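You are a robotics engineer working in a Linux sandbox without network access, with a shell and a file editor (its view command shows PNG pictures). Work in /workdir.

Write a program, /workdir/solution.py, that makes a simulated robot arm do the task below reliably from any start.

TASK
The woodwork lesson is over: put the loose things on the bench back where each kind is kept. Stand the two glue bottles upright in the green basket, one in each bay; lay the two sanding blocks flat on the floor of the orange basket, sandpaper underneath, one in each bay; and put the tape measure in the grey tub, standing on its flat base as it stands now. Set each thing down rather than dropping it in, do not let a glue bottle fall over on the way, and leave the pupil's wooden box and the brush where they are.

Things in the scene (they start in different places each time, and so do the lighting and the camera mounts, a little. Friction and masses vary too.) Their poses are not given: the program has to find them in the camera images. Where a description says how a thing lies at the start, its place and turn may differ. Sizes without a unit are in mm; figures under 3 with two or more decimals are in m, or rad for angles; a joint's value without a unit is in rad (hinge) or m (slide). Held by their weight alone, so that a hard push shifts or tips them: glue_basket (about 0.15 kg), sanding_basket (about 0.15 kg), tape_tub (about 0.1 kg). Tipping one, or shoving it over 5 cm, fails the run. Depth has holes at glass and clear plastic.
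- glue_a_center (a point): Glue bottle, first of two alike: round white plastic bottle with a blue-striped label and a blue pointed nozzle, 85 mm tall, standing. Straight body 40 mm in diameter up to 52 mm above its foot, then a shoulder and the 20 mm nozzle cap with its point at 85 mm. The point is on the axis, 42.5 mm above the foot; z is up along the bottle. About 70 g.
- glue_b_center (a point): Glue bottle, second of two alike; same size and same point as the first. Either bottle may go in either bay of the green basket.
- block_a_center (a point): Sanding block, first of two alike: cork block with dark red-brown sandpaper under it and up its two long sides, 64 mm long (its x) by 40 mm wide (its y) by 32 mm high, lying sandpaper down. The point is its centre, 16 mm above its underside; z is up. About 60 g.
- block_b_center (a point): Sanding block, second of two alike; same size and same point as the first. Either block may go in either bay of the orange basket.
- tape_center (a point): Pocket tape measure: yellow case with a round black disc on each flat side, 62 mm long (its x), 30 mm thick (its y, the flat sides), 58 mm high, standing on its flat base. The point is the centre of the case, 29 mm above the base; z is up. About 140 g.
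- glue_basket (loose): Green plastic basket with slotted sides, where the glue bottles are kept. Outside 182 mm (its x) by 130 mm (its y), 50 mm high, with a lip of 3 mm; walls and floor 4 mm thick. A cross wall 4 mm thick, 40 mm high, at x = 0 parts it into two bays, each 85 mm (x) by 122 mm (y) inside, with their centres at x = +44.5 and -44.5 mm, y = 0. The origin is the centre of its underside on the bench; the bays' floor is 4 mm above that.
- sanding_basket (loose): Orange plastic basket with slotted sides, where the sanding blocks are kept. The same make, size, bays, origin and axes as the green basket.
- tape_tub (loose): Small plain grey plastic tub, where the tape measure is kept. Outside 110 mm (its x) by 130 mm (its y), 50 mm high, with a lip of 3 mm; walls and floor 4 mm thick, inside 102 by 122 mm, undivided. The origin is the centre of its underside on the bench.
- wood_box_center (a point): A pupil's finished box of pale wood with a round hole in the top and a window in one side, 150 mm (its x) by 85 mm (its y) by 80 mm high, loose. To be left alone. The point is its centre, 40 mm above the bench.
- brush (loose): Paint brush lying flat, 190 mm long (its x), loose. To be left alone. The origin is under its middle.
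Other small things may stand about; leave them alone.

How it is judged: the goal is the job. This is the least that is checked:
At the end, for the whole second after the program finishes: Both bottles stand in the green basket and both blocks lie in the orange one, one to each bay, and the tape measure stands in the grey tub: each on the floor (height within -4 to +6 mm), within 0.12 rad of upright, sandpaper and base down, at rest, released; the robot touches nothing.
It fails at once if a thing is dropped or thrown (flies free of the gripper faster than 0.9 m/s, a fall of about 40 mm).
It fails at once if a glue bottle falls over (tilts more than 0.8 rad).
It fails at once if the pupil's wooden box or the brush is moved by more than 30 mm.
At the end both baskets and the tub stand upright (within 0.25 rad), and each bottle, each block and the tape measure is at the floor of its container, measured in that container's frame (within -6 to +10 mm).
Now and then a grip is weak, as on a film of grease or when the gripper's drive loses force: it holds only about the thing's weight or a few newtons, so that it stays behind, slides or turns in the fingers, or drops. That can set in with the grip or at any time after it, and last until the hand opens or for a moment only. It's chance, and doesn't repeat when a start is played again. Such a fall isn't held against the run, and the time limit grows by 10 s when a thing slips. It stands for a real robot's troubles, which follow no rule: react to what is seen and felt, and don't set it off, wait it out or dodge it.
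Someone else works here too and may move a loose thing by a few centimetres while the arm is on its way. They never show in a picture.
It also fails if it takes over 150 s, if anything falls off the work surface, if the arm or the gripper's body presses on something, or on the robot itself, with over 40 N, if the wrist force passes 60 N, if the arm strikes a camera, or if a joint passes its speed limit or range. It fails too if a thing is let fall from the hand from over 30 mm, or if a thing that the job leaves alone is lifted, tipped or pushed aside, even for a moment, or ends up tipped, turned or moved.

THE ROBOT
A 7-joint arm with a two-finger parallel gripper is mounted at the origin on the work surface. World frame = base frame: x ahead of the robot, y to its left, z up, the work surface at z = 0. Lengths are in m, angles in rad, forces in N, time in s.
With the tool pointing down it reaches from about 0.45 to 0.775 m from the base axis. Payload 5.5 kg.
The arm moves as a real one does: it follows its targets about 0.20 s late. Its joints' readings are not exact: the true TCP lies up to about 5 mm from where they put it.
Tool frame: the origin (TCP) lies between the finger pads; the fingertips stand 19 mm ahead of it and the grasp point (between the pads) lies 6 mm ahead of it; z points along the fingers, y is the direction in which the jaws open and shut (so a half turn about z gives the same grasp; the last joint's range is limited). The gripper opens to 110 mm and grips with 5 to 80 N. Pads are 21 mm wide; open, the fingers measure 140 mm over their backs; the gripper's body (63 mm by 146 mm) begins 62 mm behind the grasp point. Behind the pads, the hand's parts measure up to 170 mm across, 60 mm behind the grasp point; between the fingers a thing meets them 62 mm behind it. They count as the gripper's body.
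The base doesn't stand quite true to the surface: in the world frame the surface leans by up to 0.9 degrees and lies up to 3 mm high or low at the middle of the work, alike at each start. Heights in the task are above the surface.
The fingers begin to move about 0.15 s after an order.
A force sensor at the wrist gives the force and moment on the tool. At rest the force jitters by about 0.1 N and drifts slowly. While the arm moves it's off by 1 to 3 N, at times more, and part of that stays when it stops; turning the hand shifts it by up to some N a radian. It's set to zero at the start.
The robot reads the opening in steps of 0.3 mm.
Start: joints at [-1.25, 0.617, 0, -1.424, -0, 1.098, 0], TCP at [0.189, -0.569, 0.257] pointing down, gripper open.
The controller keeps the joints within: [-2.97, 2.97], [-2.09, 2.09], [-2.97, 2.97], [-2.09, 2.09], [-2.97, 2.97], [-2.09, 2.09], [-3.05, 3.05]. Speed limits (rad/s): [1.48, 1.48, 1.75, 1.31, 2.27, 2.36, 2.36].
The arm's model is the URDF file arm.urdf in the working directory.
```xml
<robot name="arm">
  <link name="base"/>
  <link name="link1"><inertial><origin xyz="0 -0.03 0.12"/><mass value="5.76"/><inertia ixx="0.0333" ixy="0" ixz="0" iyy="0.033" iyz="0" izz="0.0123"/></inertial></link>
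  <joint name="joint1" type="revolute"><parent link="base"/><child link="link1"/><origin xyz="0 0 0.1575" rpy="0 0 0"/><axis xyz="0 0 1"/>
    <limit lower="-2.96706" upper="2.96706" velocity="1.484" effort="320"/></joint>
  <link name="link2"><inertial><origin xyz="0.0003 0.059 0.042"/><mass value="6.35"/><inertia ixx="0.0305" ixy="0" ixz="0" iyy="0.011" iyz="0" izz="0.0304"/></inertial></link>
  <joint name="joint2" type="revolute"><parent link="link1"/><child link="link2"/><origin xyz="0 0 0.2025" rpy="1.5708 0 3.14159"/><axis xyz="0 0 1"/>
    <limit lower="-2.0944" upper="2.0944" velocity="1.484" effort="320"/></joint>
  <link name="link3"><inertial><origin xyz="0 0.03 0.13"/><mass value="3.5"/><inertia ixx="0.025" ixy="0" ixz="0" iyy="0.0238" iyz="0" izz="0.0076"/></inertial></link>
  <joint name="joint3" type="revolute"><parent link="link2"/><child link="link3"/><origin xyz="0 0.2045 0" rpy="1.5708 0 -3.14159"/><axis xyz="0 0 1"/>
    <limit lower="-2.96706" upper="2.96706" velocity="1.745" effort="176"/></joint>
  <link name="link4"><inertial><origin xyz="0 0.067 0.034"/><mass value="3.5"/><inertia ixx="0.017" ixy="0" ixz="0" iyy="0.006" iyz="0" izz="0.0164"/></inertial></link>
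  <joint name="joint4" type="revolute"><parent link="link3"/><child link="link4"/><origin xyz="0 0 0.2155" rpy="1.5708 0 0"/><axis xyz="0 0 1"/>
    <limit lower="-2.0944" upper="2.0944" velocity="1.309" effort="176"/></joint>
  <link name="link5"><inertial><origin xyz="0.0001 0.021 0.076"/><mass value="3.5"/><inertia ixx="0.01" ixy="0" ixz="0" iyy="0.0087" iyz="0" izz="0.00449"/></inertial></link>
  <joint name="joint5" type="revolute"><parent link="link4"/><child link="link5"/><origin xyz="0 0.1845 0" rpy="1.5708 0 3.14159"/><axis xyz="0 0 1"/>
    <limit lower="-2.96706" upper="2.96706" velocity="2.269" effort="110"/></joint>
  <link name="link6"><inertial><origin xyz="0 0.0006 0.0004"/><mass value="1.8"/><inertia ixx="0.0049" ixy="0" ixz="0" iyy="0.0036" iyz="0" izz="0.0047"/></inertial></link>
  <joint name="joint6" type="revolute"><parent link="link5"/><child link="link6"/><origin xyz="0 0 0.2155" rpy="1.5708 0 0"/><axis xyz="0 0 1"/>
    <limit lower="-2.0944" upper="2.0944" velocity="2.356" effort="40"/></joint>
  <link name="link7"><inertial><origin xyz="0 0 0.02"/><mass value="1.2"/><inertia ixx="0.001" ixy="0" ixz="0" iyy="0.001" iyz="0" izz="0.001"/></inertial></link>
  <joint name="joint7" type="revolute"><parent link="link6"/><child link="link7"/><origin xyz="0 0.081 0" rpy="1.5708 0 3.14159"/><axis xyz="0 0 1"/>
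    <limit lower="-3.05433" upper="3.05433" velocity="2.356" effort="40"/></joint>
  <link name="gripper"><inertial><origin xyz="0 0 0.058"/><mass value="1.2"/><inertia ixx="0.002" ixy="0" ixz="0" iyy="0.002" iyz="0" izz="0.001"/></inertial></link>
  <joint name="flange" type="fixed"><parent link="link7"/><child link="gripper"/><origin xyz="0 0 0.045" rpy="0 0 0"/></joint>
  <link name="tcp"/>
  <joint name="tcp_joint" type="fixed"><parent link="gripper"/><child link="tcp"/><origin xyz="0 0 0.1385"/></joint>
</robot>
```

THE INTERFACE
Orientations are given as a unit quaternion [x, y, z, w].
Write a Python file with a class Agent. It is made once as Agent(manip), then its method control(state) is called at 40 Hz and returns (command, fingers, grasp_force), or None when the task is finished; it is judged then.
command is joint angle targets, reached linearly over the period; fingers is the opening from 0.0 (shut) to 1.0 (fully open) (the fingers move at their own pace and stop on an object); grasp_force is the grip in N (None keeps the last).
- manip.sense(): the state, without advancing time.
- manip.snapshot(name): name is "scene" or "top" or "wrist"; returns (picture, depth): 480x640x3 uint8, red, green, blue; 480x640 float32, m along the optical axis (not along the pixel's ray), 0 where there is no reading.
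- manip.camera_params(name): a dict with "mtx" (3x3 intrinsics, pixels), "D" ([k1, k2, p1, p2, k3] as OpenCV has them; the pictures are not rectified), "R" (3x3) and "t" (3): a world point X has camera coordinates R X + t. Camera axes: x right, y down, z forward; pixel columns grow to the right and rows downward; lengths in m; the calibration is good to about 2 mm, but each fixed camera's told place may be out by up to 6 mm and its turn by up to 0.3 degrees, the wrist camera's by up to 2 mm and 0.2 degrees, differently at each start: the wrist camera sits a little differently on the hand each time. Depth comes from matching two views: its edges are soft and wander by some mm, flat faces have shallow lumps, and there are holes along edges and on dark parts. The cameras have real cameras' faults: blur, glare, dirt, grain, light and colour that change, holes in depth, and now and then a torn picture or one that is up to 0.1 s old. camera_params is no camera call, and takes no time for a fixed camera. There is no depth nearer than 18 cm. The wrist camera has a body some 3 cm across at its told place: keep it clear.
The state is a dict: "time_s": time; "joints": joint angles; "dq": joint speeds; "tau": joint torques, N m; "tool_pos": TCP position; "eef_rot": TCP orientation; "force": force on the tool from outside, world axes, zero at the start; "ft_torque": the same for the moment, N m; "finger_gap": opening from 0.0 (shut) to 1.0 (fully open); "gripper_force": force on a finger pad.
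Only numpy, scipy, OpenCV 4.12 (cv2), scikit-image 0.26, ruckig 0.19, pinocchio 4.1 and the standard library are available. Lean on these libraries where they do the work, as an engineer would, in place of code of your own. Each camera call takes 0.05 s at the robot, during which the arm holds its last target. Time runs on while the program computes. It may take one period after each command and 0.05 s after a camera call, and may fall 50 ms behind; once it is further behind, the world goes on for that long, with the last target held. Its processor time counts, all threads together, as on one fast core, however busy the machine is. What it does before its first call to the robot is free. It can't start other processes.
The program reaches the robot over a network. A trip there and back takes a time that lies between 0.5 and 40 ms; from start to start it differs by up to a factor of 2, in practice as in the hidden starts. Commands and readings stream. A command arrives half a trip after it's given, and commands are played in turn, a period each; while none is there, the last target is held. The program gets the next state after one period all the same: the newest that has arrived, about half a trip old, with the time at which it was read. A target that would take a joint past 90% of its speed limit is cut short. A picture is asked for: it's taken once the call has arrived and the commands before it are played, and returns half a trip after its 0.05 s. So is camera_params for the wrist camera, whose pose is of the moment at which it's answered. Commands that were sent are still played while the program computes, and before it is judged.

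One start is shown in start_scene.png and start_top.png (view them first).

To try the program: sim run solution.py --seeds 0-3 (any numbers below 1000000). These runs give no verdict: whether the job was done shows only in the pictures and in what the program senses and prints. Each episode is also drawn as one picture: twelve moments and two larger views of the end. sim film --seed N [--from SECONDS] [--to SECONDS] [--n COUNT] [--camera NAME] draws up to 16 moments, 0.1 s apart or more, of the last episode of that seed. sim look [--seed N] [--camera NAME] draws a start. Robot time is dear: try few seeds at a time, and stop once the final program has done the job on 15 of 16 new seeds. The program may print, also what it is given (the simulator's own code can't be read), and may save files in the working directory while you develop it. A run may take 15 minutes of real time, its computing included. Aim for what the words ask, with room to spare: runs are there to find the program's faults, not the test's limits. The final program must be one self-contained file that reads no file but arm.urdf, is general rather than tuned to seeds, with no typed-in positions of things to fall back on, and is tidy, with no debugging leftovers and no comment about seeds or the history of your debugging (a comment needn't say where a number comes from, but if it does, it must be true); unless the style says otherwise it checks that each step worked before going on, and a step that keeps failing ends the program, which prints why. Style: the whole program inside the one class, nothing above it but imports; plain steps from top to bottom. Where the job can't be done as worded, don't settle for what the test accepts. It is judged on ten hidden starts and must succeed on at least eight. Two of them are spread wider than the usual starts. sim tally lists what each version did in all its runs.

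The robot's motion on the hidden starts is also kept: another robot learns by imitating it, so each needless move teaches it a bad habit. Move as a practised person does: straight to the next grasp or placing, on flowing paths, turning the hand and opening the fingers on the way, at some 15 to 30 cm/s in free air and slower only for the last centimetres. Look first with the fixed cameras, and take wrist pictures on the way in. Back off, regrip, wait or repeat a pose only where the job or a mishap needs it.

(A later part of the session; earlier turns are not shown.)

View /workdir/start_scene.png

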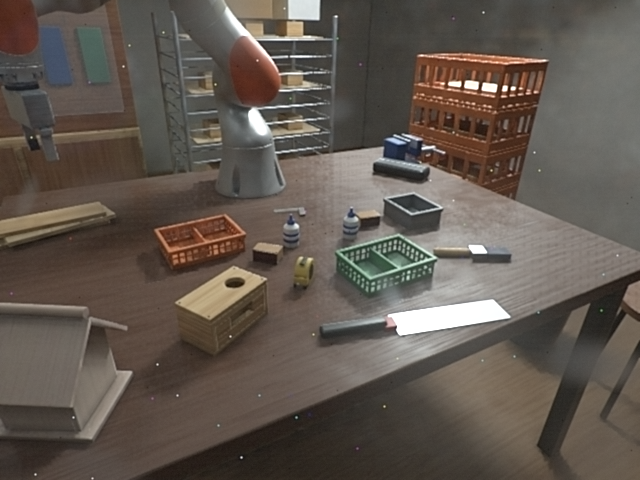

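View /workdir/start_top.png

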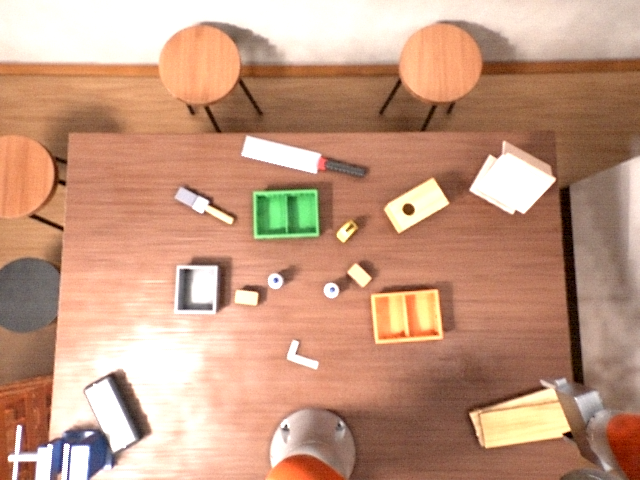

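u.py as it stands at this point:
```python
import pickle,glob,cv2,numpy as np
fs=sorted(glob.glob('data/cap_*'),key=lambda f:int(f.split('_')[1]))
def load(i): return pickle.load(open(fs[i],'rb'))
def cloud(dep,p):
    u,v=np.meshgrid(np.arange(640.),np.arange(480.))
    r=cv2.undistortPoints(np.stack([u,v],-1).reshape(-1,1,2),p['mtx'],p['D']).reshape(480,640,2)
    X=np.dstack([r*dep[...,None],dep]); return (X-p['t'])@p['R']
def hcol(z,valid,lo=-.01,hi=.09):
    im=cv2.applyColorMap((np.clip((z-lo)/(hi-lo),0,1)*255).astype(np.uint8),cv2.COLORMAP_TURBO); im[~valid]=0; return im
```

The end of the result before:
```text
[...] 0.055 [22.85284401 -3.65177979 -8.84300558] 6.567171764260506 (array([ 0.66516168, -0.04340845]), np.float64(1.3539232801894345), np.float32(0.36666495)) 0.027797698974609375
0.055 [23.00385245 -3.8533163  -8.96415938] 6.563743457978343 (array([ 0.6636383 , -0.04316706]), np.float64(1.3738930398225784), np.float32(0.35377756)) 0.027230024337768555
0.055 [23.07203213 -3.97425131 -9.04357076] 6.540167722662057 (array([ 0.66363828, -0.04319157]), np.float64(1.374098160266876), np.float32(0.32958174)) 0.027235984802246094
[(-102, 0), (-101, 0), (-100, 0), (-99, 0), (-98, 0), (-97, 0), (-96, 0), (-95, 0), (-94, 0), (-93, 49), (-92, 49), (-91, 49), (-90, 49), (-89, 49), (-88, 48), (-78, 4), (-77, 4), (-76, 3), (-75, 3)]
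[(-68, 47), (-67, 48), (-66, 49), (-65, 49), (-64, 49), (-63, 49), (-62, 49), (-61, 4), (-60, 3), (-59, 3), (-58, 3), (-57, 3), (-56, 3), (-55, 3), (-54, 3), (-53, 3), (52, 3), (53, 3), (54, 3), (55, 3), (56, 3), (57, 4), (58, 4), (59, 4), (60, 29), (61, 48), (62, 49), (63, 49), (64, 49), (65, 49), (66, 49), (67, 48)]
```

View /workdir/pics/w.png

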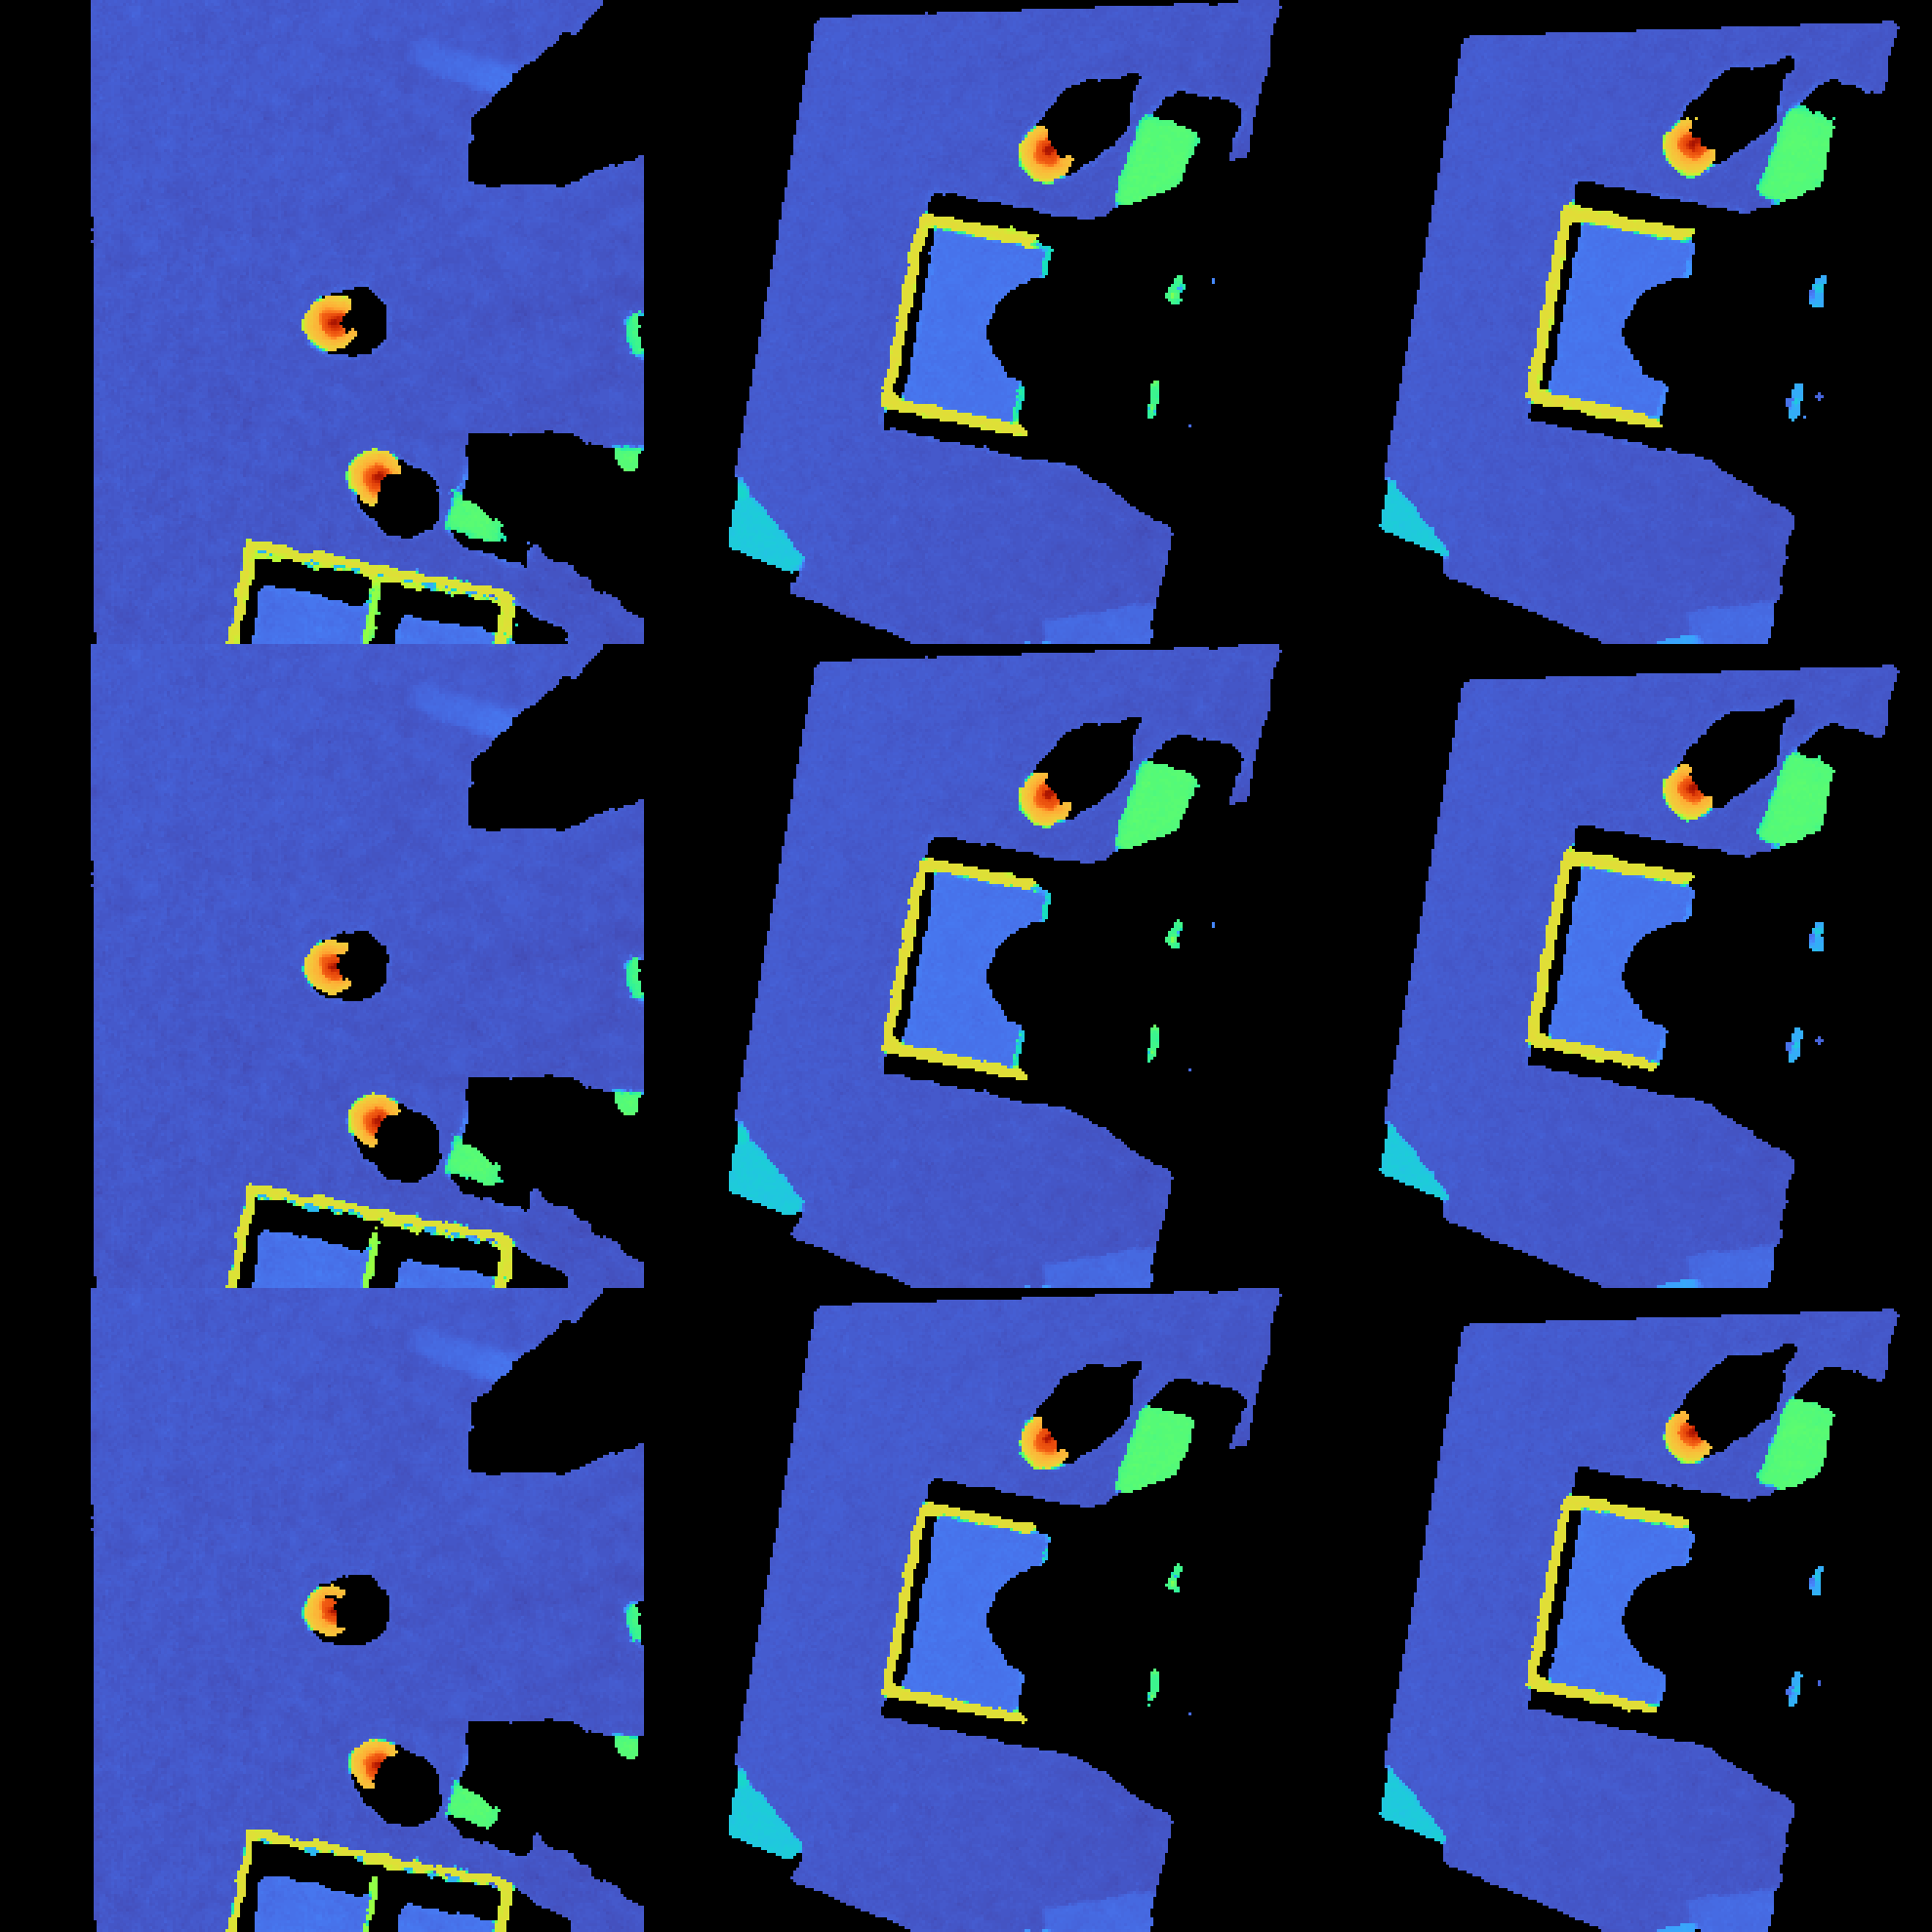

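```bash
cd /workdir; cat > solution.py <<'E'
from types import SimpleNamespace

import cv2
import numpy as np
import pinocchio as pin
from ruckig import InputParameter, Ruckig, Trajectory
from scipy.spatial.transform import Rotation


class Agent:
    """Puts the glue bottles, the sanding blocks and the tape measure back in their containers.

    Things are found by fitting their shapes to height maps: first from the top camera, then from the wrist
    camera on the way in. The job is a generator that yields one command per period. A pose is
    (x, y, z, yaw, pitch) of the grasp point, and self.plan holds the poses still to come, one per period.
    """

    DT = 0.025
    LEAD = 3                  # periods by which the targets run ahead, against the arm's lag
    CELL = 0.002              # height map resolution
    TIP, PALM = 0.013, 0.060  # fingertips ahead of, and hand's body behind, the grasp point
    FINGER, PAD, STROKE = 0.015, 0.021, 0.110
    GRIP = 16.0
    FLOOR = 0.004
    SIZE = {"bottle": (0.040, 0.040, 0.085), "block": (0.064, 0.040, 0.032), "tape": (0.062, 0.030, 0.058),
            "basket": (0.188, 0.136, 0.050), "tub": (0.116, 0.136, 0.050)}
    HOLD = {"bottle": 0.039, "block": 0.024, "tape": 0.033}  # grasp point above the thing's base
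    CONTAINERS = ("basket", "tub")

    def __init__(self, manip):
        cv2.setNumThreads(1)
        self.manip = manip
        self.model = pin.buildModelFromUrdf("arm.urdf")
        self.data = self.model.createData()
        self.tcp = self.model.getFrameId("tcp")
        self.shapes = {(kind, blur): self.draw_shape(kind, blur) for kind in self.SIZE for blur in (0.001, 0.004)}
        self.rays, self.told, self.things, self.offsets = {}, {}, [], 0
        self.opening, self.held = self.STROKE, None
        self.steps = self.job()

    def control(self, state):
        self.state = state
        try:
            return next(self.steps, None)
        except RuntimeError as reason:
            print("Giving up:", reason)
            return None

    # ------------------------------------------------------------------ the job

    def job(self):
        self.start()
        self.survey()
        while loose := [t for t in self.things if t.kind in self.HOLD and t.bay is None]:
            grasp = min((self.choose(t, self.obstacles(t)) for t in loose), key=lambda g: g.cost)
            thing = grasp.thing
            thing.tries += 1
            if thing.tries > 4:
                raise RuntimeError(f"four tries did not put the {thing.kind} away")
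            self.note(thing.kind, "room %.3f span %.3f yaw %.2f end %.2f" % (grasp.room, grasp.span, grasp.yaw, grasp.end))
            grasp = yield from self.pick(grasp)
            if grasp and (yield from self.place(grasp)) and (yield from self.check(thing)):
                continue
            yield from self.find_again(thing)
        self.vertical(self.plan[0, 2] + 0.03)
        yield from self.run(len(self.plan) + 6)
        print("Everything is put away.")

    def pick(self, grasp):
        thing = grasp.thing
        yield from self.travel(thing.xy, grasp.yaw, self.TIP, grasp.span + 2 * grasp.gap)
        for attempt in range(5):
            view = yield from self.locate(thing, attempt)
            if view is None:
                continue
            grasp = self.choose(thing, self.obstacles(thing, view))
            self.note("  room %.3f" % grasp.room)
            self.opening = grasp.span + 2 * grasp.gap
            if (yield from self.line_up(thing.xy, grasp.yaw)):
                break
        else:
            return None
        z = self.level(thing.xy) + thing.floor + self.HOLD[thing.kind]
        self.vertical(z, 0.15)
        if (yield from self.lower(len(self.plan) + 1, 7)):
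            self.note("  blocked")
            return None
        self.opening = 0
        self.vertical(z + 0.0005)
        for _ in range(40):
            yield from self.run(1)
            if self.state["gripper_force"] > 0.5 * self.GRIP or self.gap() < grasp.span - 0.006:
                break
        self.note("  gap %.1f" % (self.gap() * 1e3), self.state["force"].round(1))
        if abs(self.gap() - grasp.span) > 0.006:
            return None
        self.held = grasp
        return grasp

    def place(self, grasp):
        thing, home = grasp.thing, self.home[grasp.thing.kind]
        hold, turn = self.HOLD[thing.kind], grasp.end - home.yaw
        yield from self.travel(self.spot(home, grasp.bay), grasp.end, hold, self.opening)
        for attempt in range(5):
            if self.lost():
                return False
            view = yield from self.locate(home, attempt)
            if view and (yield from self.line_up(self.spot(home, grasp.bay), home.yaw + turn)):
                break
        else:
            raise RuntimeError(f"the {home.kind} for the {thing.kind} cannot be made out")
        yield from self.set_down(self.level(home.xy) * 0 + self.level(self.plan[-1, :2]) + self.FLOOR + hold)
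        if self.lost():
            return False
        yield from self.release()
        thing.xy, thing.floor = self.plan[0, :2].copy(), self.FLOOR
        thing.yaw = self.plan[0, 3] + (np.pi / 2 if grasp.span > self.SIZE[thing.kind][1] else 0)
        return True

    def set_down(self, z):
        """Lower the held thing to about z, and on slowly until it is felt to stand."""
        self.vertical(z + 0.003, 0.15)
        touched = yield from self.lower(len(self.plan) - 5, 6)
        if not touched:
            self.vertical(z - 0.008, 0.012)
            touched = yield from self.lower(len(self.plan) + 6, 3)
        self.note("  touch", touched, "%.1f" % ((self.plan[0, 2] - z) * 1e3))

    def release(self):
        self.opening, self.held = self.gap() + 0.016, None
        for _ in range(20):
            yield from self.run(1)
            if self.state["gripper_force"] < 1 and self.gap() > self.opening - 0.014:
                return
        raise RuntimeError("the fingers do not open")

    def check(self, thing):
        """On the way up, see that the thing stands in its bay."""
        height = self.level(thing.xy) + min(self.SIZE[thing.kind][2], 0.07) + 0.055
        self.vertical(height + 0.06)
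        while self.hand(self.state["joints"]).translation[2] < height:
            yield from self.run(1)
        for _ in range(2):
            if self.refit(self.look(), thing, 0.02):
                thing.bay = self.bay_of(thing)
                return thing.bay is not None
            yield from self.run(8)
        return False

    def find_again(self, thing):
        self.note("LOST", thing.kind, self.gap())
        self.brake()
        self.opening, self.held = 0.09, None
        self.vertical(0.24)
        yield from self.run(len(self.plan) + 10)
        self.look()
        raise RuntimeError("lost")

    # ------------------------------------------------------------------ choosing a grasp

    def choose(self, thing, obstacles):
        """The grasp and bay that take the least travel and turning while leaving the fingers room."""
        length, width, _ = self.SIZE[thing.kind]
        near = obstacles[np.linalg.norm(obstacles[:, :2] - thing.xy, axis=1) < 0.1]
        home, now = self.home[thing.kind], self.plan[-1]
        bay = min(self.free_bays(thing), key=lambda b: np.linalg.norm(self.spot(home, b) - thing.xy))
        if thing.kind == "bottle":
            turns = [(now[3] + k * np.pi / 18, width) for k in range(-18, 19)]
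        else:
            turns = [(thing.yaw + k * np.pi / 2, length if k % 2 else width) for k in range(-6, 9)]
        options = []
        for yaw, span in turns:
            if not self.wrist_allows(thing.xy, yaw):
                continue
            room = self.room(near, thing.xy, yaw, span, thing.floor + self.HOLD[thing.kind])
            ends = home.yaw + np.arange(-4, 8) * (np.pi / 2 if thing.kind == "tape" and span == width else np.pi)
            end = min((e for e in ends if self.wrist_allows(home.xy, e)), key=lambda e: abs(e - yaw))
            cost = (np.linalg.norm(thing.xy - now[:2]) + 0.12 * abs(yaw - now[3]) + 0.1 * abs(end - yaw)
                    + 0.5 * (span > width) + 10 * max(0, 0.022 - room) + 200 * max(0, 0.010 - room))
            options.append(SimpleNamespace(thing=thing, yaw=yaw, span=span, room=room, bay=bay, end=end, cost=cost,
                                           gap=np.clip(room / 2, 0.004, 0.013)))
        return min(options, key=lambda g: g.cost)

    def room(self, obstacles, xy, yaw, span, height):
        """Play left for a finger between the thing and the nearest obstacle; negative if the hand would hit."""
        x, y = abs(self.local(obstacles[:, :2], xy, yaw)).T
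        z = obstacles[:, 2]
        if ((z > height + self.PALM - 0.003) & (x < 0.036) & (y < 0.089)).any():
            return -0.02
        beside = (z > height - self.TIP - 0.003) & (x < self.PAD / 2 + 0.004)
        return y[beside].min(initial=0.1) - span / 2 - self.FINGER

    def wrist_allows(self, xy, yaw):
        return abs(np.arctan2(xy[1], xy[0]) + np.pi - yaw) < 2.8

    def free_bays(self, thing):
        taken = [t.bay for t in self.things if t.kind == thing.kind and t is not thing]
        return [b for b in ([0.0] if thing.kind == "tape" else [-0.0445, 0.0445]) if b not in taken]

    def spot(self, home, bay):
        return home.xy + bay * np.array([np.cos(home.yaw), np.sin(home.yaw)])

    def bay_of(self, thing):
        home = self.home[thing.kind]
        x, y = self.local(thing.xy, home.xy, home.yaw)
        return next((b for b in self.free_bays(thing) if abs(x - b) < 0.036 and abs(y) < 0.05), None)

    def obstacles(self, without, view=None):
        """Points on everything but one thing: as the view shows them, and as remembered where it shows nothing."""
        known = np.vstack([self.clutter] + [self.surface(t) for t in self.things if t is not without])
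        if view is None:
            return known
        i, j = np.clip(np.rint((known[:, :2] - view.origin) / self.CELL), 0, len(view.z) - 1).astype(int).T
        fresh = self.raised(view)
        return np.vstack([known[view.seen[i, j] == 0], fresh[self.outside(without, fresh[:, :2]) > 0.007]])

    # ------------------------------------------------------------------ moving

    def start(self):
        self.q = self.state["joints"].copy()
        hand = self.hand(self.q)
        yaw = np.arctan2(hand.rotation[1, 0], hand.rotation[0, 0]) % (2 * np.pi)
        self.plan, self.climb = np.array([np.r_[hand.translation, yaw, 0]]), 0.0

    def travel(self, xy, yaw, hang, opening):
        """Arc over everything on the way; return while coming down over xy, in time for a wrist picture.

        hang is how far the fingertips or the held thing reach below the grasp point.
        """
        p = self.obstacles(self.held and self.held.thing)
        start = self.plan[-1, :2]
        way = xy - start
        along = np.clip((p[:, :2] - start) @ way / (way @ way + 1e-9), 0, 1)
        near = np.linalg.norm(p[:, :2] - start - np.outer(along, way), axis=1) < 0.08
        safe = self.level(xy) + p[near, 2].max(initial=0.04) + hang + 0.012
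        hover = max(safe + 0.008, self.level(xy) + 0.115)
        cruise = hover + 0.035
        self.vertical(cruise, 0.22 if self.plan[0, 2] < cruise else 0.07)
        yield from self.run(max(0, np.argmax(self.plan[:, 2] >= safe) - 6))
        ticks = self.across(xy, yaw)
        yield from self.run(6)
        self.opening = opening
        yield from self.run(ticks - 6 - 11)
        if not self.lost():
            self.vertical(hover - 0.04, 0.12)
            yield from self.run(13)

    def line_up(self, xy, yaw):
        """Correct the hand's place. A small correction is made on the way down; a large one needs a new look."""
        small = np.linalg.norm(xy - self.plan[-1, :2]) < 0.014 and abs(yaw - self.plan[-1, 3]) < 0.2
        ticks = self.across(xy, yaw)
        if not small:
            self.vertical(max(self.plan[0, 2], self.level(xy) + 0.13))
            yield from self.run(max(ticks, len(self.plan)) + 4)
        return small

    def lower(self, ticks, limit):
        """Follow the plan until the hand feels a push from below of `limit` N; say whether it did."""
        forces = [self.state["force"][2]]
        for _ in range(ticks):
            yield from self.run(1)
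            forces.append(self.state["force"][2])
            if forces[-1] - np.median(forces[-12:]) > limit:
                self.plan, self.climb = self.plan[:1], 0.0
                self.plan[0, 2] = self.hand(self.state["joints"]).translation[2] + 0.0003
                return True
        return False

    def profile(self, distance, speed, velocity=0.0):
        """A jerk-limited move along one axis, sampled once a period."""
        given, trajectory = InputParameter(1), Trajectory(1)
        given.current_position, given.current_velocity, given.target_position = [0.0], [velocity], [distance]
        given.max_velocity, given.max_acceleration, given.max_jerk = [speed], [0.9], [7.0]
        Ruckig(1).calculate(given, trajectory)
        return np.array([trajectory.at_time(t)[0][0] for t in np.arange(0, trajectory.duration + self.DT, self.DT)])

    def extend(self, ticks):
        self.plan = np.pad(self.plan, ((0, max(0, ticks - len(self.plan))), (0, 0)), "edge")

    def vertical(self, z, speed=0.22):
        """Replace the planned rise or descent by one to z."""
        path = self.plan[0, 2] + self.profile(z - self.plan[0, 2], speed, self.climb)
        self.extend(len(path))
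        self.plan[:, 2] = z
        self.plan[:len(path), 2] = path
        moving = np.flatnonzero(abs(self.plan - self.plan[-1]).max(1) > 1e-7)
        self.plan = self.plan[:moving.max(initial=-1) + 2]

    def across(self, xy, yaw, pitch=0.0):
        """Add a level move and turn to the plan; return the periods it takes."""
        goal = self.plan[-1]
        delta = np.r_[xy, goal[2], yaw, pitch] - goal
        length = max(np.linalg.norm(delta[:2]), 0.22 * abs(delta[3:]).max(), 1e-6)
        outward = max(abs(delta[:2] @ p) / np.linalg.norm(p) for p in (xy, goal[:2])) / length
        share = self.profile(length, min(0.28, 0.21 / max(outward, 0.1))) / length  # the elbow limits outward speed
        self.extend(len(share))
        self.plan += np.outer(np.pad(share, (0, len(self.plan) - len(share)), "edge"), delta)
        return len(share)

    def brake(self):
        step = self.plan[min(1, len(self.plan) - 1)] - self.plan[0]
        self.plan = self.plan[0] + np.outer(np.cumsum(np.r_[0, np.linspace(1, 0, 10)]), step)

    def run(self, ticks):
        """Play the plan for some periods, or until the held thing is lost."""
        for _ in range(ticks):
            before = self.plan[0]
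            self.plan = self.plan[min(1, len(self.plan) - 1):]
            self.climb = (self.plan[0, 2] - before[2]) / self.DT
            self.q = self.joints_for(self.plan[0] + self.LEAD * (self.plan[0] - before))
            yield self.q, self.opening / self.STROKE, self.GRIP
            if self.lost():
                return

    def gap(self):
        return self.state["finger_gap"] * self.STROKE

    def lost(self):
        return self.held is not None and self.gap() < self.held.span - 0.008

    def hand(self, q):
        pin.framesForwardKinematics(self.model, self.data, q)
        return self.data.oMf[self.tcp] * pin.SE3(np.eye(3), np.array([0, 0, 0.006]))

    def joints_for(self, pose):
        """Newton steps from the last target; the spare freedom keeps the elbow up (joint 3 at zero)."""
        R = Rotation.from_euler("ZYX", [pose[3], pose[4], np.pi]).as_matrix()
        q = self.q.copy()
        for _ in range(3):
            J = pin.computeFrameJacobian(self.model, self.data, q, self.tcp, pin.LOCAL_WORLD_ALIGNED)
            J = np.vstack([J, np.eye(7)[2]])
            now = self.hand(q)
            error = np.r_[pose[:3] - now.translation, pin.log3(R @ now.rotation.T), -q[2]]
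            q += np.linalg.solve(J.T @ J + 1e-5 * np.eye(7), J.T @ error)
        return q

    # ------------------------------------------------------------------ looking

    def survey(self):
        """Find the bench, the containers, the things and the clutter before moving."""
        pixels = np.dstack(np.meshgrid(np.arange(640.0), np.arange(480.0))).reshape(-1, 1, 2)
        for camera in ("top", "scene", "wrist"):
            told = self.told[camera] = self.manip.camera_params(camera)
            rays = cv2.undistortPoints(pixels, told["mtx"], told["D"]).reshape(480, 640, 2)
            self.rays[camera] = np.dstack([rays, np.ones((480, 640))]).astype(np.float32)
        self.mount = pin.SE3(told["R"], told["t"]) * self.hand(self.q)

        for _ in range(4):
            shots = {camera: self.manip.snapshot(camera) for camera in ("top", "scene")}
            clouds = {c: self.points(shots[c][1], self.rays[c], self.told[c]["R"], self.told[c]["t"]) for c in shots}
            planes = {c: self.plane(p[(abs(p[:, 0] - 0.55) < 0.3) & (abs(p[:, 1]) < 0.55)]) for c, p in clouds.items()}
            view = self.height_map(clouds["top"], planes["top"], np.array([0.56, 0.0]), (0.42, 0.72))
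            self.things = []
            for kind in ("basket", "basket", "tub", "bottle", "bottle", "tape", "block", "block"):
                self.things.append(self.search(view, kind, 0.004))
            doubtful = [t.kind for t in self.things if t.misfit > (0.5 if t.kind in self.CONTAINERS else 0.14)]
            self.note([(t.kind, t.xy.round(3).tolist(), round(float(t.yaw), 2), round(float(t.misfit), 2)) for t in self.things])
            if not doubtful:
                break
        else:
            raise RuntimeError(f"the top camera does not show the {doubtful[0]}")

        self.clutter = self.raised(view)[::3]
        for thing in self.things:
            self.clutter = self.clutter[self.outside(thing, self.clutter[:, :2]) > 0.02]
        orange, green = sorted(self.things[:2], key=lambda t: sum(self.greenness(t, c, shots[c][0]) for c in shots))
        self.home = {"bottle": green, "block": orange, "tape": self.things[2]}
        self.bench = (planes["top"] + planes["scene"]) / 2
        self.bench[2] += self.look().level - self.level(self.plan[0, :2])

    def greenness(self, basket, camera, picture):
        told = self.told[camera]
        uv = cv2.projectPoints(self.surface(basket), cv2.Rodrigues(told["R"])[0], told["t"], told["mtx"], told["D"])[0]
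        u, v = np.clip(uv[:, 0], 0, [639, 479]).astype(int).T
        r, g, b = picture[v, u].mean(0)
        return (g - r) / (r + g + b)

    def level(self, xy):
        """Height of the bench at xy."""
        return self.bench[:2] @ xy + self.bench[2]

    def look(self):
        """A height map of what lies under the hand, from the wrist camera."""
        before = self.state
        picture, depth = self.manip.snapshot("wrist")
        after = self.manip.sense()
        self.looked = (before, after, picture, depth, 0)
        share = np.clip(0.06 / max(after["time_s"] - before["time_s"], 1e-3), 0, 1)  # taken as the call began
        hand = self.hand(after["joints"] + share * (before["joints"] - after["joints"]))
        camera = self.mount * hand.inverse()
        # Soft edges leave false points around the fingers' holes and on steep slopes behind things.
        holes = cv2.morphologyEx((depth == 0).astype(np.uint8), cv2.MORPH_OPEN, np.ones((7, 7)))
        depth = cv2.medianBlur(depth, 3)
        slope = cv2.magnitude(cv2.Sobel(depth, -1, 1, 0), cv2.Sobel(depth, -1, 0, 1)) / 8 * self.told["wrist"]["mtx"][0, 0]
        depth *= (cv2.dilate(holes, np.ones((9, 9))) == 0) & (slope < 3.5 * depth)
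        p = self.points(depth[::2, ::2], self.rays["wrist"][::2, ::2], camera.rotation, camera.translation)
        plane, xy = self.plane(p), hand.translation[:2]
        view = self.height_map(p, plane, xy, (0.22, 0.22))
        view.level, view.xy = plane @ np.r_[xy, 1], xy
        return view

    def locate(self, thing, attempt):
        """Update a thing's place and the bench's height from a wrist picture. In doubt, stop higher up instead."""
        view, xy = self.look(), thing.xy
        error = view.level - self.level(view.xy)
        self.note("  level %.1f" % (error * 1e3))
        if (attempt or abs(error) < 0.006) and self.refit(view, thing, 0.06):
            self.bench[2] += error
            shift = thing.xy - xy
            if not thing.checked and np.linalg.norm(shift) < 0.016:  # the top camera's error, common to all it saw
                self.offsets += 1
                for other in self.things:
                    if not other.checked and other is not thing:
                        other.xy = other.xy + shift / self.offsets
            thing.checked = True
            return view
        self.vertical(self.level(xy) + 0.14 + 0.03 * attempt)
        yield from self.run(len(self.plan) + 4)
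        return None

    def refit(self, view, thing, reach):
        """Fit a thing near its last known place; say whether it is there."""
        wide, fine = ([0.0], [0.0]) if thing.kind == "bottle" else (np.linspace(-0.5, 0.5, 9), np.linspace(-0.1, 0.1, 5))
        xy, yaw, _ = self.match(view, thing, thing.xy, thing.yaw + np.array(wide), reach, 2, 0.004)
        xy, yaw, misfit = self.match(view, thing, xy, yaw + np.array(fine), 0.007, 1, 0.001)
        self.note("  refit", thing.kind, ((xy - thing.xy) * 1e3).round(1), "%.3f misfit %.3f" % (yaw - thing.yaw, misfit))
        if misfit > (0.4 if thing.kind in self.CONTAINERS else 0.15):
            return False
        thing.xy, thing.yaw = xy, yaw
        return True

    # ------------------------------------------------------------------ height maps and shapes

    def points(self, depth, rays, R, t):
        seen = depth > 0
        return (rays[seen] * depth[seen][:, None] - t.astype(np.float32)) @ R.astype(np.float32)

    def plane(self, p):
        """The bench as z = a x + b y + c."""
        p = p[::max(1, len(p) // 3000)].astype(float)
        p = p[abs(p[:, 2]) < 0.06]
        if len(p) < 100:
            raise RuntimeError("the camera does not show the bench")
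        A = np.c_[p[:, :2], np.ones(len(p))]
        fit = np.array([0, 0, np.percentile(p[:, 2], 30)])
        for band in (0.015, 0.008, 0.005, 0.003, 0.002):
            near = abs(p[:, 2] - A @ fit) < band
            fit = np.linalg.lstsq(A[near], p[near, 2], rcond=None)[0]
        return fit

    def height_map(self, p, plane, centre, half):
        """The highest point over each cell, above the bench, and which cells were seen."""
        origin = centre - half
        z = np.full(np.rint(2 * np.array(half) / self.CELL).astype(int), -1, np.float32)
        i, j = np.rint((p[:, :2] - origin) / self.CELL).astype(int).T
        h = (p[:, 2] - p[:, :2] @ plane[:2] - plane[2]).astype(np.float32)
        ok = (i >= 0) & (j >= 0) & (i < z.shape[0]) & (j < z.shape[1]) & (h > -0.02) & (h < 0.2)
        np.maximum.at(z.reshape(-1), i[ok] * z.shape[1] + j[ok], h[ok])
        seen = (z > -1).astype(np.float32)
        share = cv2.blur(seen, (3, 3))
        z = np.where(seen > 0, z, cv2.blur(z * seen, (3, 3)) / np.maximum(share, 1e-3))
        seen = np.maximum(seen, share > 0.4).astype(np.float32)
        return SimpleNamespace(z=z * seen, seen=seen, origin=origin)

    def raised(self, view):
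        """The points of a view that stand above the bench."""
        z = np.minimum(view.z, cv2.medianBlur(view.z, 3))
        return np.c_[view.origin + np.argwhere(z > 0.010) * self.CELL, z[z > 0.010]]

    def local(self, xy, origin, yaw):
        c, s = np.cos(yaw), np.sin(yaw)
        return (xy - origin) @ np.array([[c, -s], [s, c]])

    def outside(self, thing, xy):
        """How far points lie outside a thing's outline."""
        p = abs(self.local(xy, thing.xy, thing.yaw))
        if thing.kind == "bottle":
            return np.hypot(p[..., 0], p[..., 1]) - 0.020
        return (p - np.array(self.SIZE[thing.kind][:2]) / 2).max(-1)

    def relief(self, kind, x, y):
        """A thing's height over points of its own frame."""
        length, width, height = self.SIZE[kind]
        edge = np.maximum(abs(x) - length / 2, abs(y) - width / 2)
        if kind == "bottle":
            return np.interp(np.hypot(x, y), [0.002, 0.005, 0.010, 0.011, 0.020], [0.085, 0.075, 0.070, 0.063, 0.052], right=0)
        if kind == "tape":
            return (edge <= 0) * (0.029 + 0.029 * np.sqrt(np.maximum(1 - (x / 0.032) ** 2, 0)))
        if kind in self.CONTAINERS:
            cross_wall = 0.040 * (kind == "basket") * (abs(x) < 0.0025)
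            return (edge <= 0) * np.where(edge > -0.0075, height, np.maximum(cross_wall, self.FLOOR))
        return (edge <= 0) * height

    def surface(self, thing):
        """Points on the top of a thing, where it is believed to be."""
        x, y = np.meshgrid(*(np.linspace(-0.499, 0.499, 2 * int(d / 0.008) + 1) * d for d in self.SIZE[thing.kind][:2]))
        z = self.relief(thing.kind, x, y)
        top = z > 0.010
        return np.c_[thing.xy + self.local(np.c_[x[top], y[top]], 0, -thing.yaw), thing.floor + z[top]]

    def draw_shape(self, kind, blur):
        """A thing's height map at 1 mm, softened as depth is, and the region in which to compare it."""
        length, width, _ = self.SIZE[kind]
        n = int(500 * np.hypot(length, width)) + 10
        x, y = np.mgrid[-n:n + 1, -n:n + 1] * 0.001
        z = cv2.dilate(self.relief(kind, x, y).astype(np.float32), np.ones((3, 3)))
        edge = np.hypot(x, y) - 0.020 if kind == "bottle" else np.maximum(abs(x) - length / 2, abs(y) - width / 2)
        region = edge < 0.009
        if kind in self.CONTAINERS:
            region &= (edge > -0.016) | ((kind == "basket") & (abs(x) < 0.009))
        return np.dstack([cv2.GaussianBlur(z, (0, 0), blur / 0.001), region]).astype(np.float32)

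    def misfit(self, z, seen, kind, yaw, coarse, blur):
        """Squared height error of a shape at each place in a map, relative to the part of the shape that is seen."""
        drawn, scale = self.shapes[kind, blur], coarse * self.CELL / 0.001
        middle = len(drawn) // 2
        n = int(middle / scale)
        turn = scale * np.array([[np.cos(yaw), -np.sin(yaw)], [np.sin(yaw), np.cos(yaw)]])
        M = np.c_[turn, middle - turn @ [n, n]]
        shape, region = cv2.split(cv2.warpAffine(drawn, M, (2 * n + 1,) * 2, flags=cv2.INTER_LINEAR | cv2.WARP_INVERSE_MAP))
        square = region * shape ** 2
        zz, zs, ss = (cv2.matchTemplate(a, b, cv2.TM_CCORR) for a, b in ((z * z, region), (z, region * shape), (seen, square)))
        return (zz - 2 * zs + ss + 0.04 * (square.sum() - ss)) / (ss + 1e-3 * square.sum())

    def match(self, view, thing, xy, yaws, reach, coarse, blur):
        """The best place, turn and misfit of a thing within reach of xy."""
        cell = self.CELL * coarse
        n = int(len(self.shapes[thing.kind, blur]) // 2 * 0.001 / cell) + int(reach / cell)
        centre = np.rint((xy - view.origin) / self.CELL)
        M = np.c_[np.eye(2) * coarse, centre[::-1] - n * coarse]
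        z, seen = (cv2.warpAffine(a, M, (2 * n + 1,) * 2, flags=cv2.INTER_NEAREST | cv2.WARP_INVERSE_MAP)
                   for a in (np.maximum(view.z - thing.floor, 0), view.seen))
        cost = np.array([self.misfit(z, seen, thing.kind, yaw, coarse, blur) for yaw in yaws])
        best = np.unravel_index(cost.argmin(), cost.shape)
        at = np.array(best, float)
        for axis, step in enumerate(np.eye(3, dtype=int)):
            if 0 < best[axis] < cost.shape[axis] - 1:
                a, b, c = cost[tuple(best - step)], cost[best], cost[tuple(best + step)]
                at[axis] += (a - c) / (2 * (a - 2 * b + c) + 1e-12)
        xy = view.origin + centre * self.CELL + (at[1:] - cost.shape[1] // 2) * cell
        return xy, np.interp(at[0], range(len(yaws)), yaws), cost[best]

    def search(self, view, kind, blur):
        """The best fit of a kind of thing anywhere in a view, away from the things already found."""
        z, seen = (np.ascontiguousarray(a[::2, ::2]) for a in (view.z, view.seen))
        step = np.pi / (24 if kind in self.CONTAINERS else 10)
        yaws = [0.0] if kind == "bottle" else np.arange(0, np.pi, step)
        cost = np.array([self.misfit(z, seen, kind, yaw, 2, 0.004) for yaw in yaws])
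        places = view.origin + (np.dstack(np.indices(cost.shape[1:])) + (len(z) - cost.shape[1]) // 2) * 2 * self.CELL
        for other in self.things:
            cost[:, self.outside(other, places) < 0.008] = np.inf
        k, i, j = np.unravel_index(cost.argmin(), cost.shape)
        thing = SimpleNamespace(kind=kind, floor=0.0, bay=None, tries=0, checked=False)
        fine = [0.0] if kind == "bottle" else yaws[k] + step * np.linspace(-1, 1, 7)
        thing.xy, thing.yaw, thing.misfit = self.match(view, thing, places[i, j], fine, 0.009, 1, blur)
        return thing

    def note(self, *a):
        print("%.2f" % self.state["time_s"], *a)
E
cat > wrap.txt <<'E'

import pickle, os, time
Base=Agent
class Agent(Base):
    def __init__(s,m):
        Base.__init__(s,m); s.log=[]; s.pics=[]
    def look(s,*a,**k):
        v=Base.look(s,*a,**k); s.pics.append((s.looked,v,None)); return v
    def control(s,st):
        t=time.process_time()
        c=Base.control(s,st)
        s.log.append((st,c,s.plan[0].copy(),time.process_time()-t))
        if s.held and st['gripper_force']<0.6*s.GRIP and not getattr(s,'wk',0): s.note('WEAK',st['gripper_force'])
        s.wk=s.held and st['gripper_force']<0.6*s.GRIP
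        if c is None:
            n='data/run_%d.pkl'%os.getpid(); print(n); pickle.dump(dict(log=s.log,pics=s.pics,mount=s.mount.homogeneous,told=s.told),open(n,'wb'))
        return c
E
cat > t3.py <<'E'
from u import *
import time,solution
class M:
    def __init__(s,d):s.d=d
    def snapshot(s,c):return s.d[c][0]
    def camera_params(s,c):return s.d[c+'_p']
    def sense(s):return s.d['state']
for i in range(24):
    d=load(i);a=solution.Agent(M(d));a.state=d['state'];a.note=lambda*x:0;t=time.time();a.start();a.survey();t=time.time()-t
    o=' '.join('%.2f'%t.misfit for t in a.things)
    while loose:=[t for t in a.things if t.kind in a.HOLD and t.bay is None]:
        g=min((a.choose(t,a.obstacles(t)) for t in loose),key=lambda g:g.cost);th=g.thing
        o+=' | %s%s %2d %.1f %.1f'%(th.kind[:2],'L' if g.span>.05 else ' ',g.room*1e3,g.yaw-a.plan[0,3],g.end-g.yaw)
        th.bay=g.bay;th.xy=a.spot(a.home[th.kind],g.bay);th.floor=.004;th.yaw=g.end;a.plan[0,:2]=th.xy;a.plan[0,3]=g.end
    print(i,'%.2f'%t,o,a.home['bottle'].xy.round(2))
E
python3 t3.py
```

```text
0 0.44 0.12 0.13 0.22 0.03 0.04 0.04 0.02 0.03 | bo  57 0.0 -0.5 | bo  27 0.0 0.0 | bl  45 0.2 0.0 | ta  70 0.2 -0.5 | bl  65 1.3 -1.1 [ 0.67 -0.05]
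1 0.44 0.11 0.17 0.17 0.05 0.05 0.02 0.02 0.03 | bo  65 0.0 -0.1 | bl  65 0.0 -0.2 | bo  65 0.0 0.2 | bl  16 0.1 -0.3 | ta  70 1.5 0.1 [ 0.4  -0.39]
2 0.43 0.14 0.15 0.19 0.04 0.04 0.03 0.04 0.08 | bo  65 0.0 -0.5 | bo  65 0.0 0.0 | bl  65 0.1 -0.1 | ta  70 -0.6 0.7 | bl  43 1.0 -1.1 [0.58 0.32]
3 0.45 0.16 0.14 0.18 0.04 0.05 0.04 0.03 0.04 | bo  65 0.0 -0.3 | ta  56 0.2 -0.2 | bo  65 0.0 0.0 | bl  40 -0.3 0.2 | bl  65 0.5 -0.5 [ 0.56 -0.43]
4 0.44 0.15 0.14 0.18 0.04 0.05 0.08 0.02 0.04 | bo  20 -0.2 -0.3 | ta  15 0.1 -0.1 | bl  24 -1.3 1.2 | bo  65 0.0 0.1 | bl  65 1.2 -1.3 [0.59 0.06]
5 0.42 0.13 0.15 0.13 0.05 0.08 0.04 0.02 0.04 | bl  65 0.1 -0.6 | bo  65 0.0 0.0 | bo  50 0.0 0.0 | bl  65 0.2 -0.2 | ta  70 1.1 0.5 [0.45 0.27]
6 0.43 0.16 0.14 0.19 0.03 0.04 0.04 0.03 0.04 | bo  65 0.0 -0.4 | bo  65 0.0 0.0 | ta  70 0.1 -0.1 | bl  65 1.4 -1.2 | bl  65 -0.6 0.6 [ 0.69 -0.09]
7 0.40 0.15 0.13 0.16 0.04 0.05 0.08 0.03 0.09 | bo  65 0.0 -0.2 | bo  65 0.0 0.0 | ta  15 -0.3 0.1 | bl  65 0.2 -0.2 | bl  65 -0.5 0.5 [0.56 0.29]
8 0.38 0.13 0.18 0.12 0.04 0.05 0.04 0.04 0.09 | bl  65 0.1 -0.4 | bo  65 0.0 0.0 | bo  65 0.0 0.0 | bl  65 -1.0 1.0 | ta  70 -0.5 0.7 [ 0.69 -0.1 ]
9 0.38 0.15 0.17 0.15 0.04 0.04 0.03 0.02 0.04 | bo  39 0.0 -0.2 | bo  65 0.0 0.0 | bl  65 0.4 -0.3 | bl  65 1.3 -1.3 | ta  43 1.5 -0.3 [ 0.72 -0.06]
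10 0.38 0.14 0.15 0.16 0.04 0.05 0.03 0.02 0.05 | bo  65 0.0 -0.5 | bo  65 0.0 0.0 | ta  70 0.9 -0.7 | bl  65 0.6 -0.8 | bl  65 1.7 1.4 [0.38 0.24]
11 0.39 0.14 0.16 0.18 0.04 0.07 0.04 0.03 0.04 | ta  70 -0.4 0.1 | bo  24 -0.2 0.0 | bo  33 0.0 0.0 | bl  65 -0.6 0.6 | bl  65 0.8 -0.8 [0.72 0.05]
12 0.40 0.14 0.16 0.16 0.02 0.03 0.04 0.07 0.09 | bo  65 0.0 -0.5 | bo  37 0.0 0.0 | bl  65 -0.0 0.3 | bl  65 0.3 -0.3 | ta  70 1.4 -0.1 [ 0.69 -0.  ]
13 0.42 0.14 0.16 0.14 0.03 0.04 0.03 0.05 0.04 | bo  65 -0.5 0.1 | bo  65 0.0 0.0 | bl  50 0.8 -0.9 | bl  65 1.5 -1.5 | ta  70 0.8 -0.5 [0.66 0.14]
14 0.42 0.18 0.18 0.13 0.03 0.04 0.04 0.03 0.05 | bo  65 0.0 -0.5 | bo  65 0.0 0.0 | bl  65 -0.5 0.7 | bl  65 -0.5 0.5 | ta  70 1.9 -0.1 [0.58 0.35]
15 0.43 0.15 0.13 0.15 0.04 0.04 0.04 0.04 0.07 | bo  65 0.0 -0.2 | bo  41 0.0 0.0 | bl  65 0.5 -0.5 | bl  58 1.0 -1.0 | ta  70 1.7 -0.4 [ 0.41 -0.31]
16 0.42 0.16 0.15 0.26 0.02 0.04 0.03 0.05 0.04 | bl  65 -1.4 1.2 | bo  65 0.0 -0.2 | bl  37 0.3 -0.2 | bo  65 0.0 -0.2 | ta  70 1.2 0.5 [0.7  0.06]
17 0.42 0.13 0.13 0.16 0.05 0.09 0.03 0.04 0.04 | bo  55 0.0 -0.4 | ta  44 -0.7 -0.7 | bo  65 0.0 1.5 | bl  65 1.6 -1.5 | bl  65 1.7 1.5 [0.42 0.31]
18 0.43 0.16 0.16 0.19 0.05 0.07 0.05 0.04 0.07 | bo  65 0.0 -0.5 | bo  65 0.0 0.0 | ta  70 1.9 -0.1 | bl  65 -0.7 -0.9 | bl  65 1.5 -1.5 [0.43 0.48]
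19 0.40 0.14 0.15 0.21 0.04 0.05 0.04 0.03 0.04 | ta  46 -0.9 0.5 | bo  65 0.0 -0.2 | bl  65 0.1 0.1 | bo  29 0.0 -0.2 | bl  65 1.4 -1.2 [ 0.58 -0.31]
20 0.41 0.12 0.17 0.20 0.03 0.03 0.04 0.04 0.07 | bo  65 0.0 -0.5 | bo  65 0.0 0.0 | bl  65 -0.9 0.9 | bl  15 0.1 -0.1 | ta  70 1.2 0.5 [ 0.7 -0.1]
21 0.41 0.11 0.14 0.20 0.02 0.03 0.02 0.05 0.05 | bo  65 0.0 -0.3 | bo  45 0.0 0.0 | bl  65 -0.2 0.4 | bl  65 0.2 -0.2 | ta  70 1.5 -0.2 [0.47 0.25]
22 0.41 0.17 0.14 0.13 0.05 0.05 0.04 0.04 0.05 | bl  65 0.1 -0.2 | bo  65 0.0 -0.1 | bo  30 0.0 0.0 | ta  16 -0.0 -0.2 | bl  65 -0.4 0.7 [0.62 0.03]
23 0.41 0.18 0.18 0.12 0.05 0.05 0.06 0.05 0.06 | bo  65 0.0 -0.5 | ta  70 -0.4 0.5 | bl  65 -0.3 0.2 | bo  65 0.0 -0.0 | bl  65 -0.7 0.7 [0.42 0.38]
```

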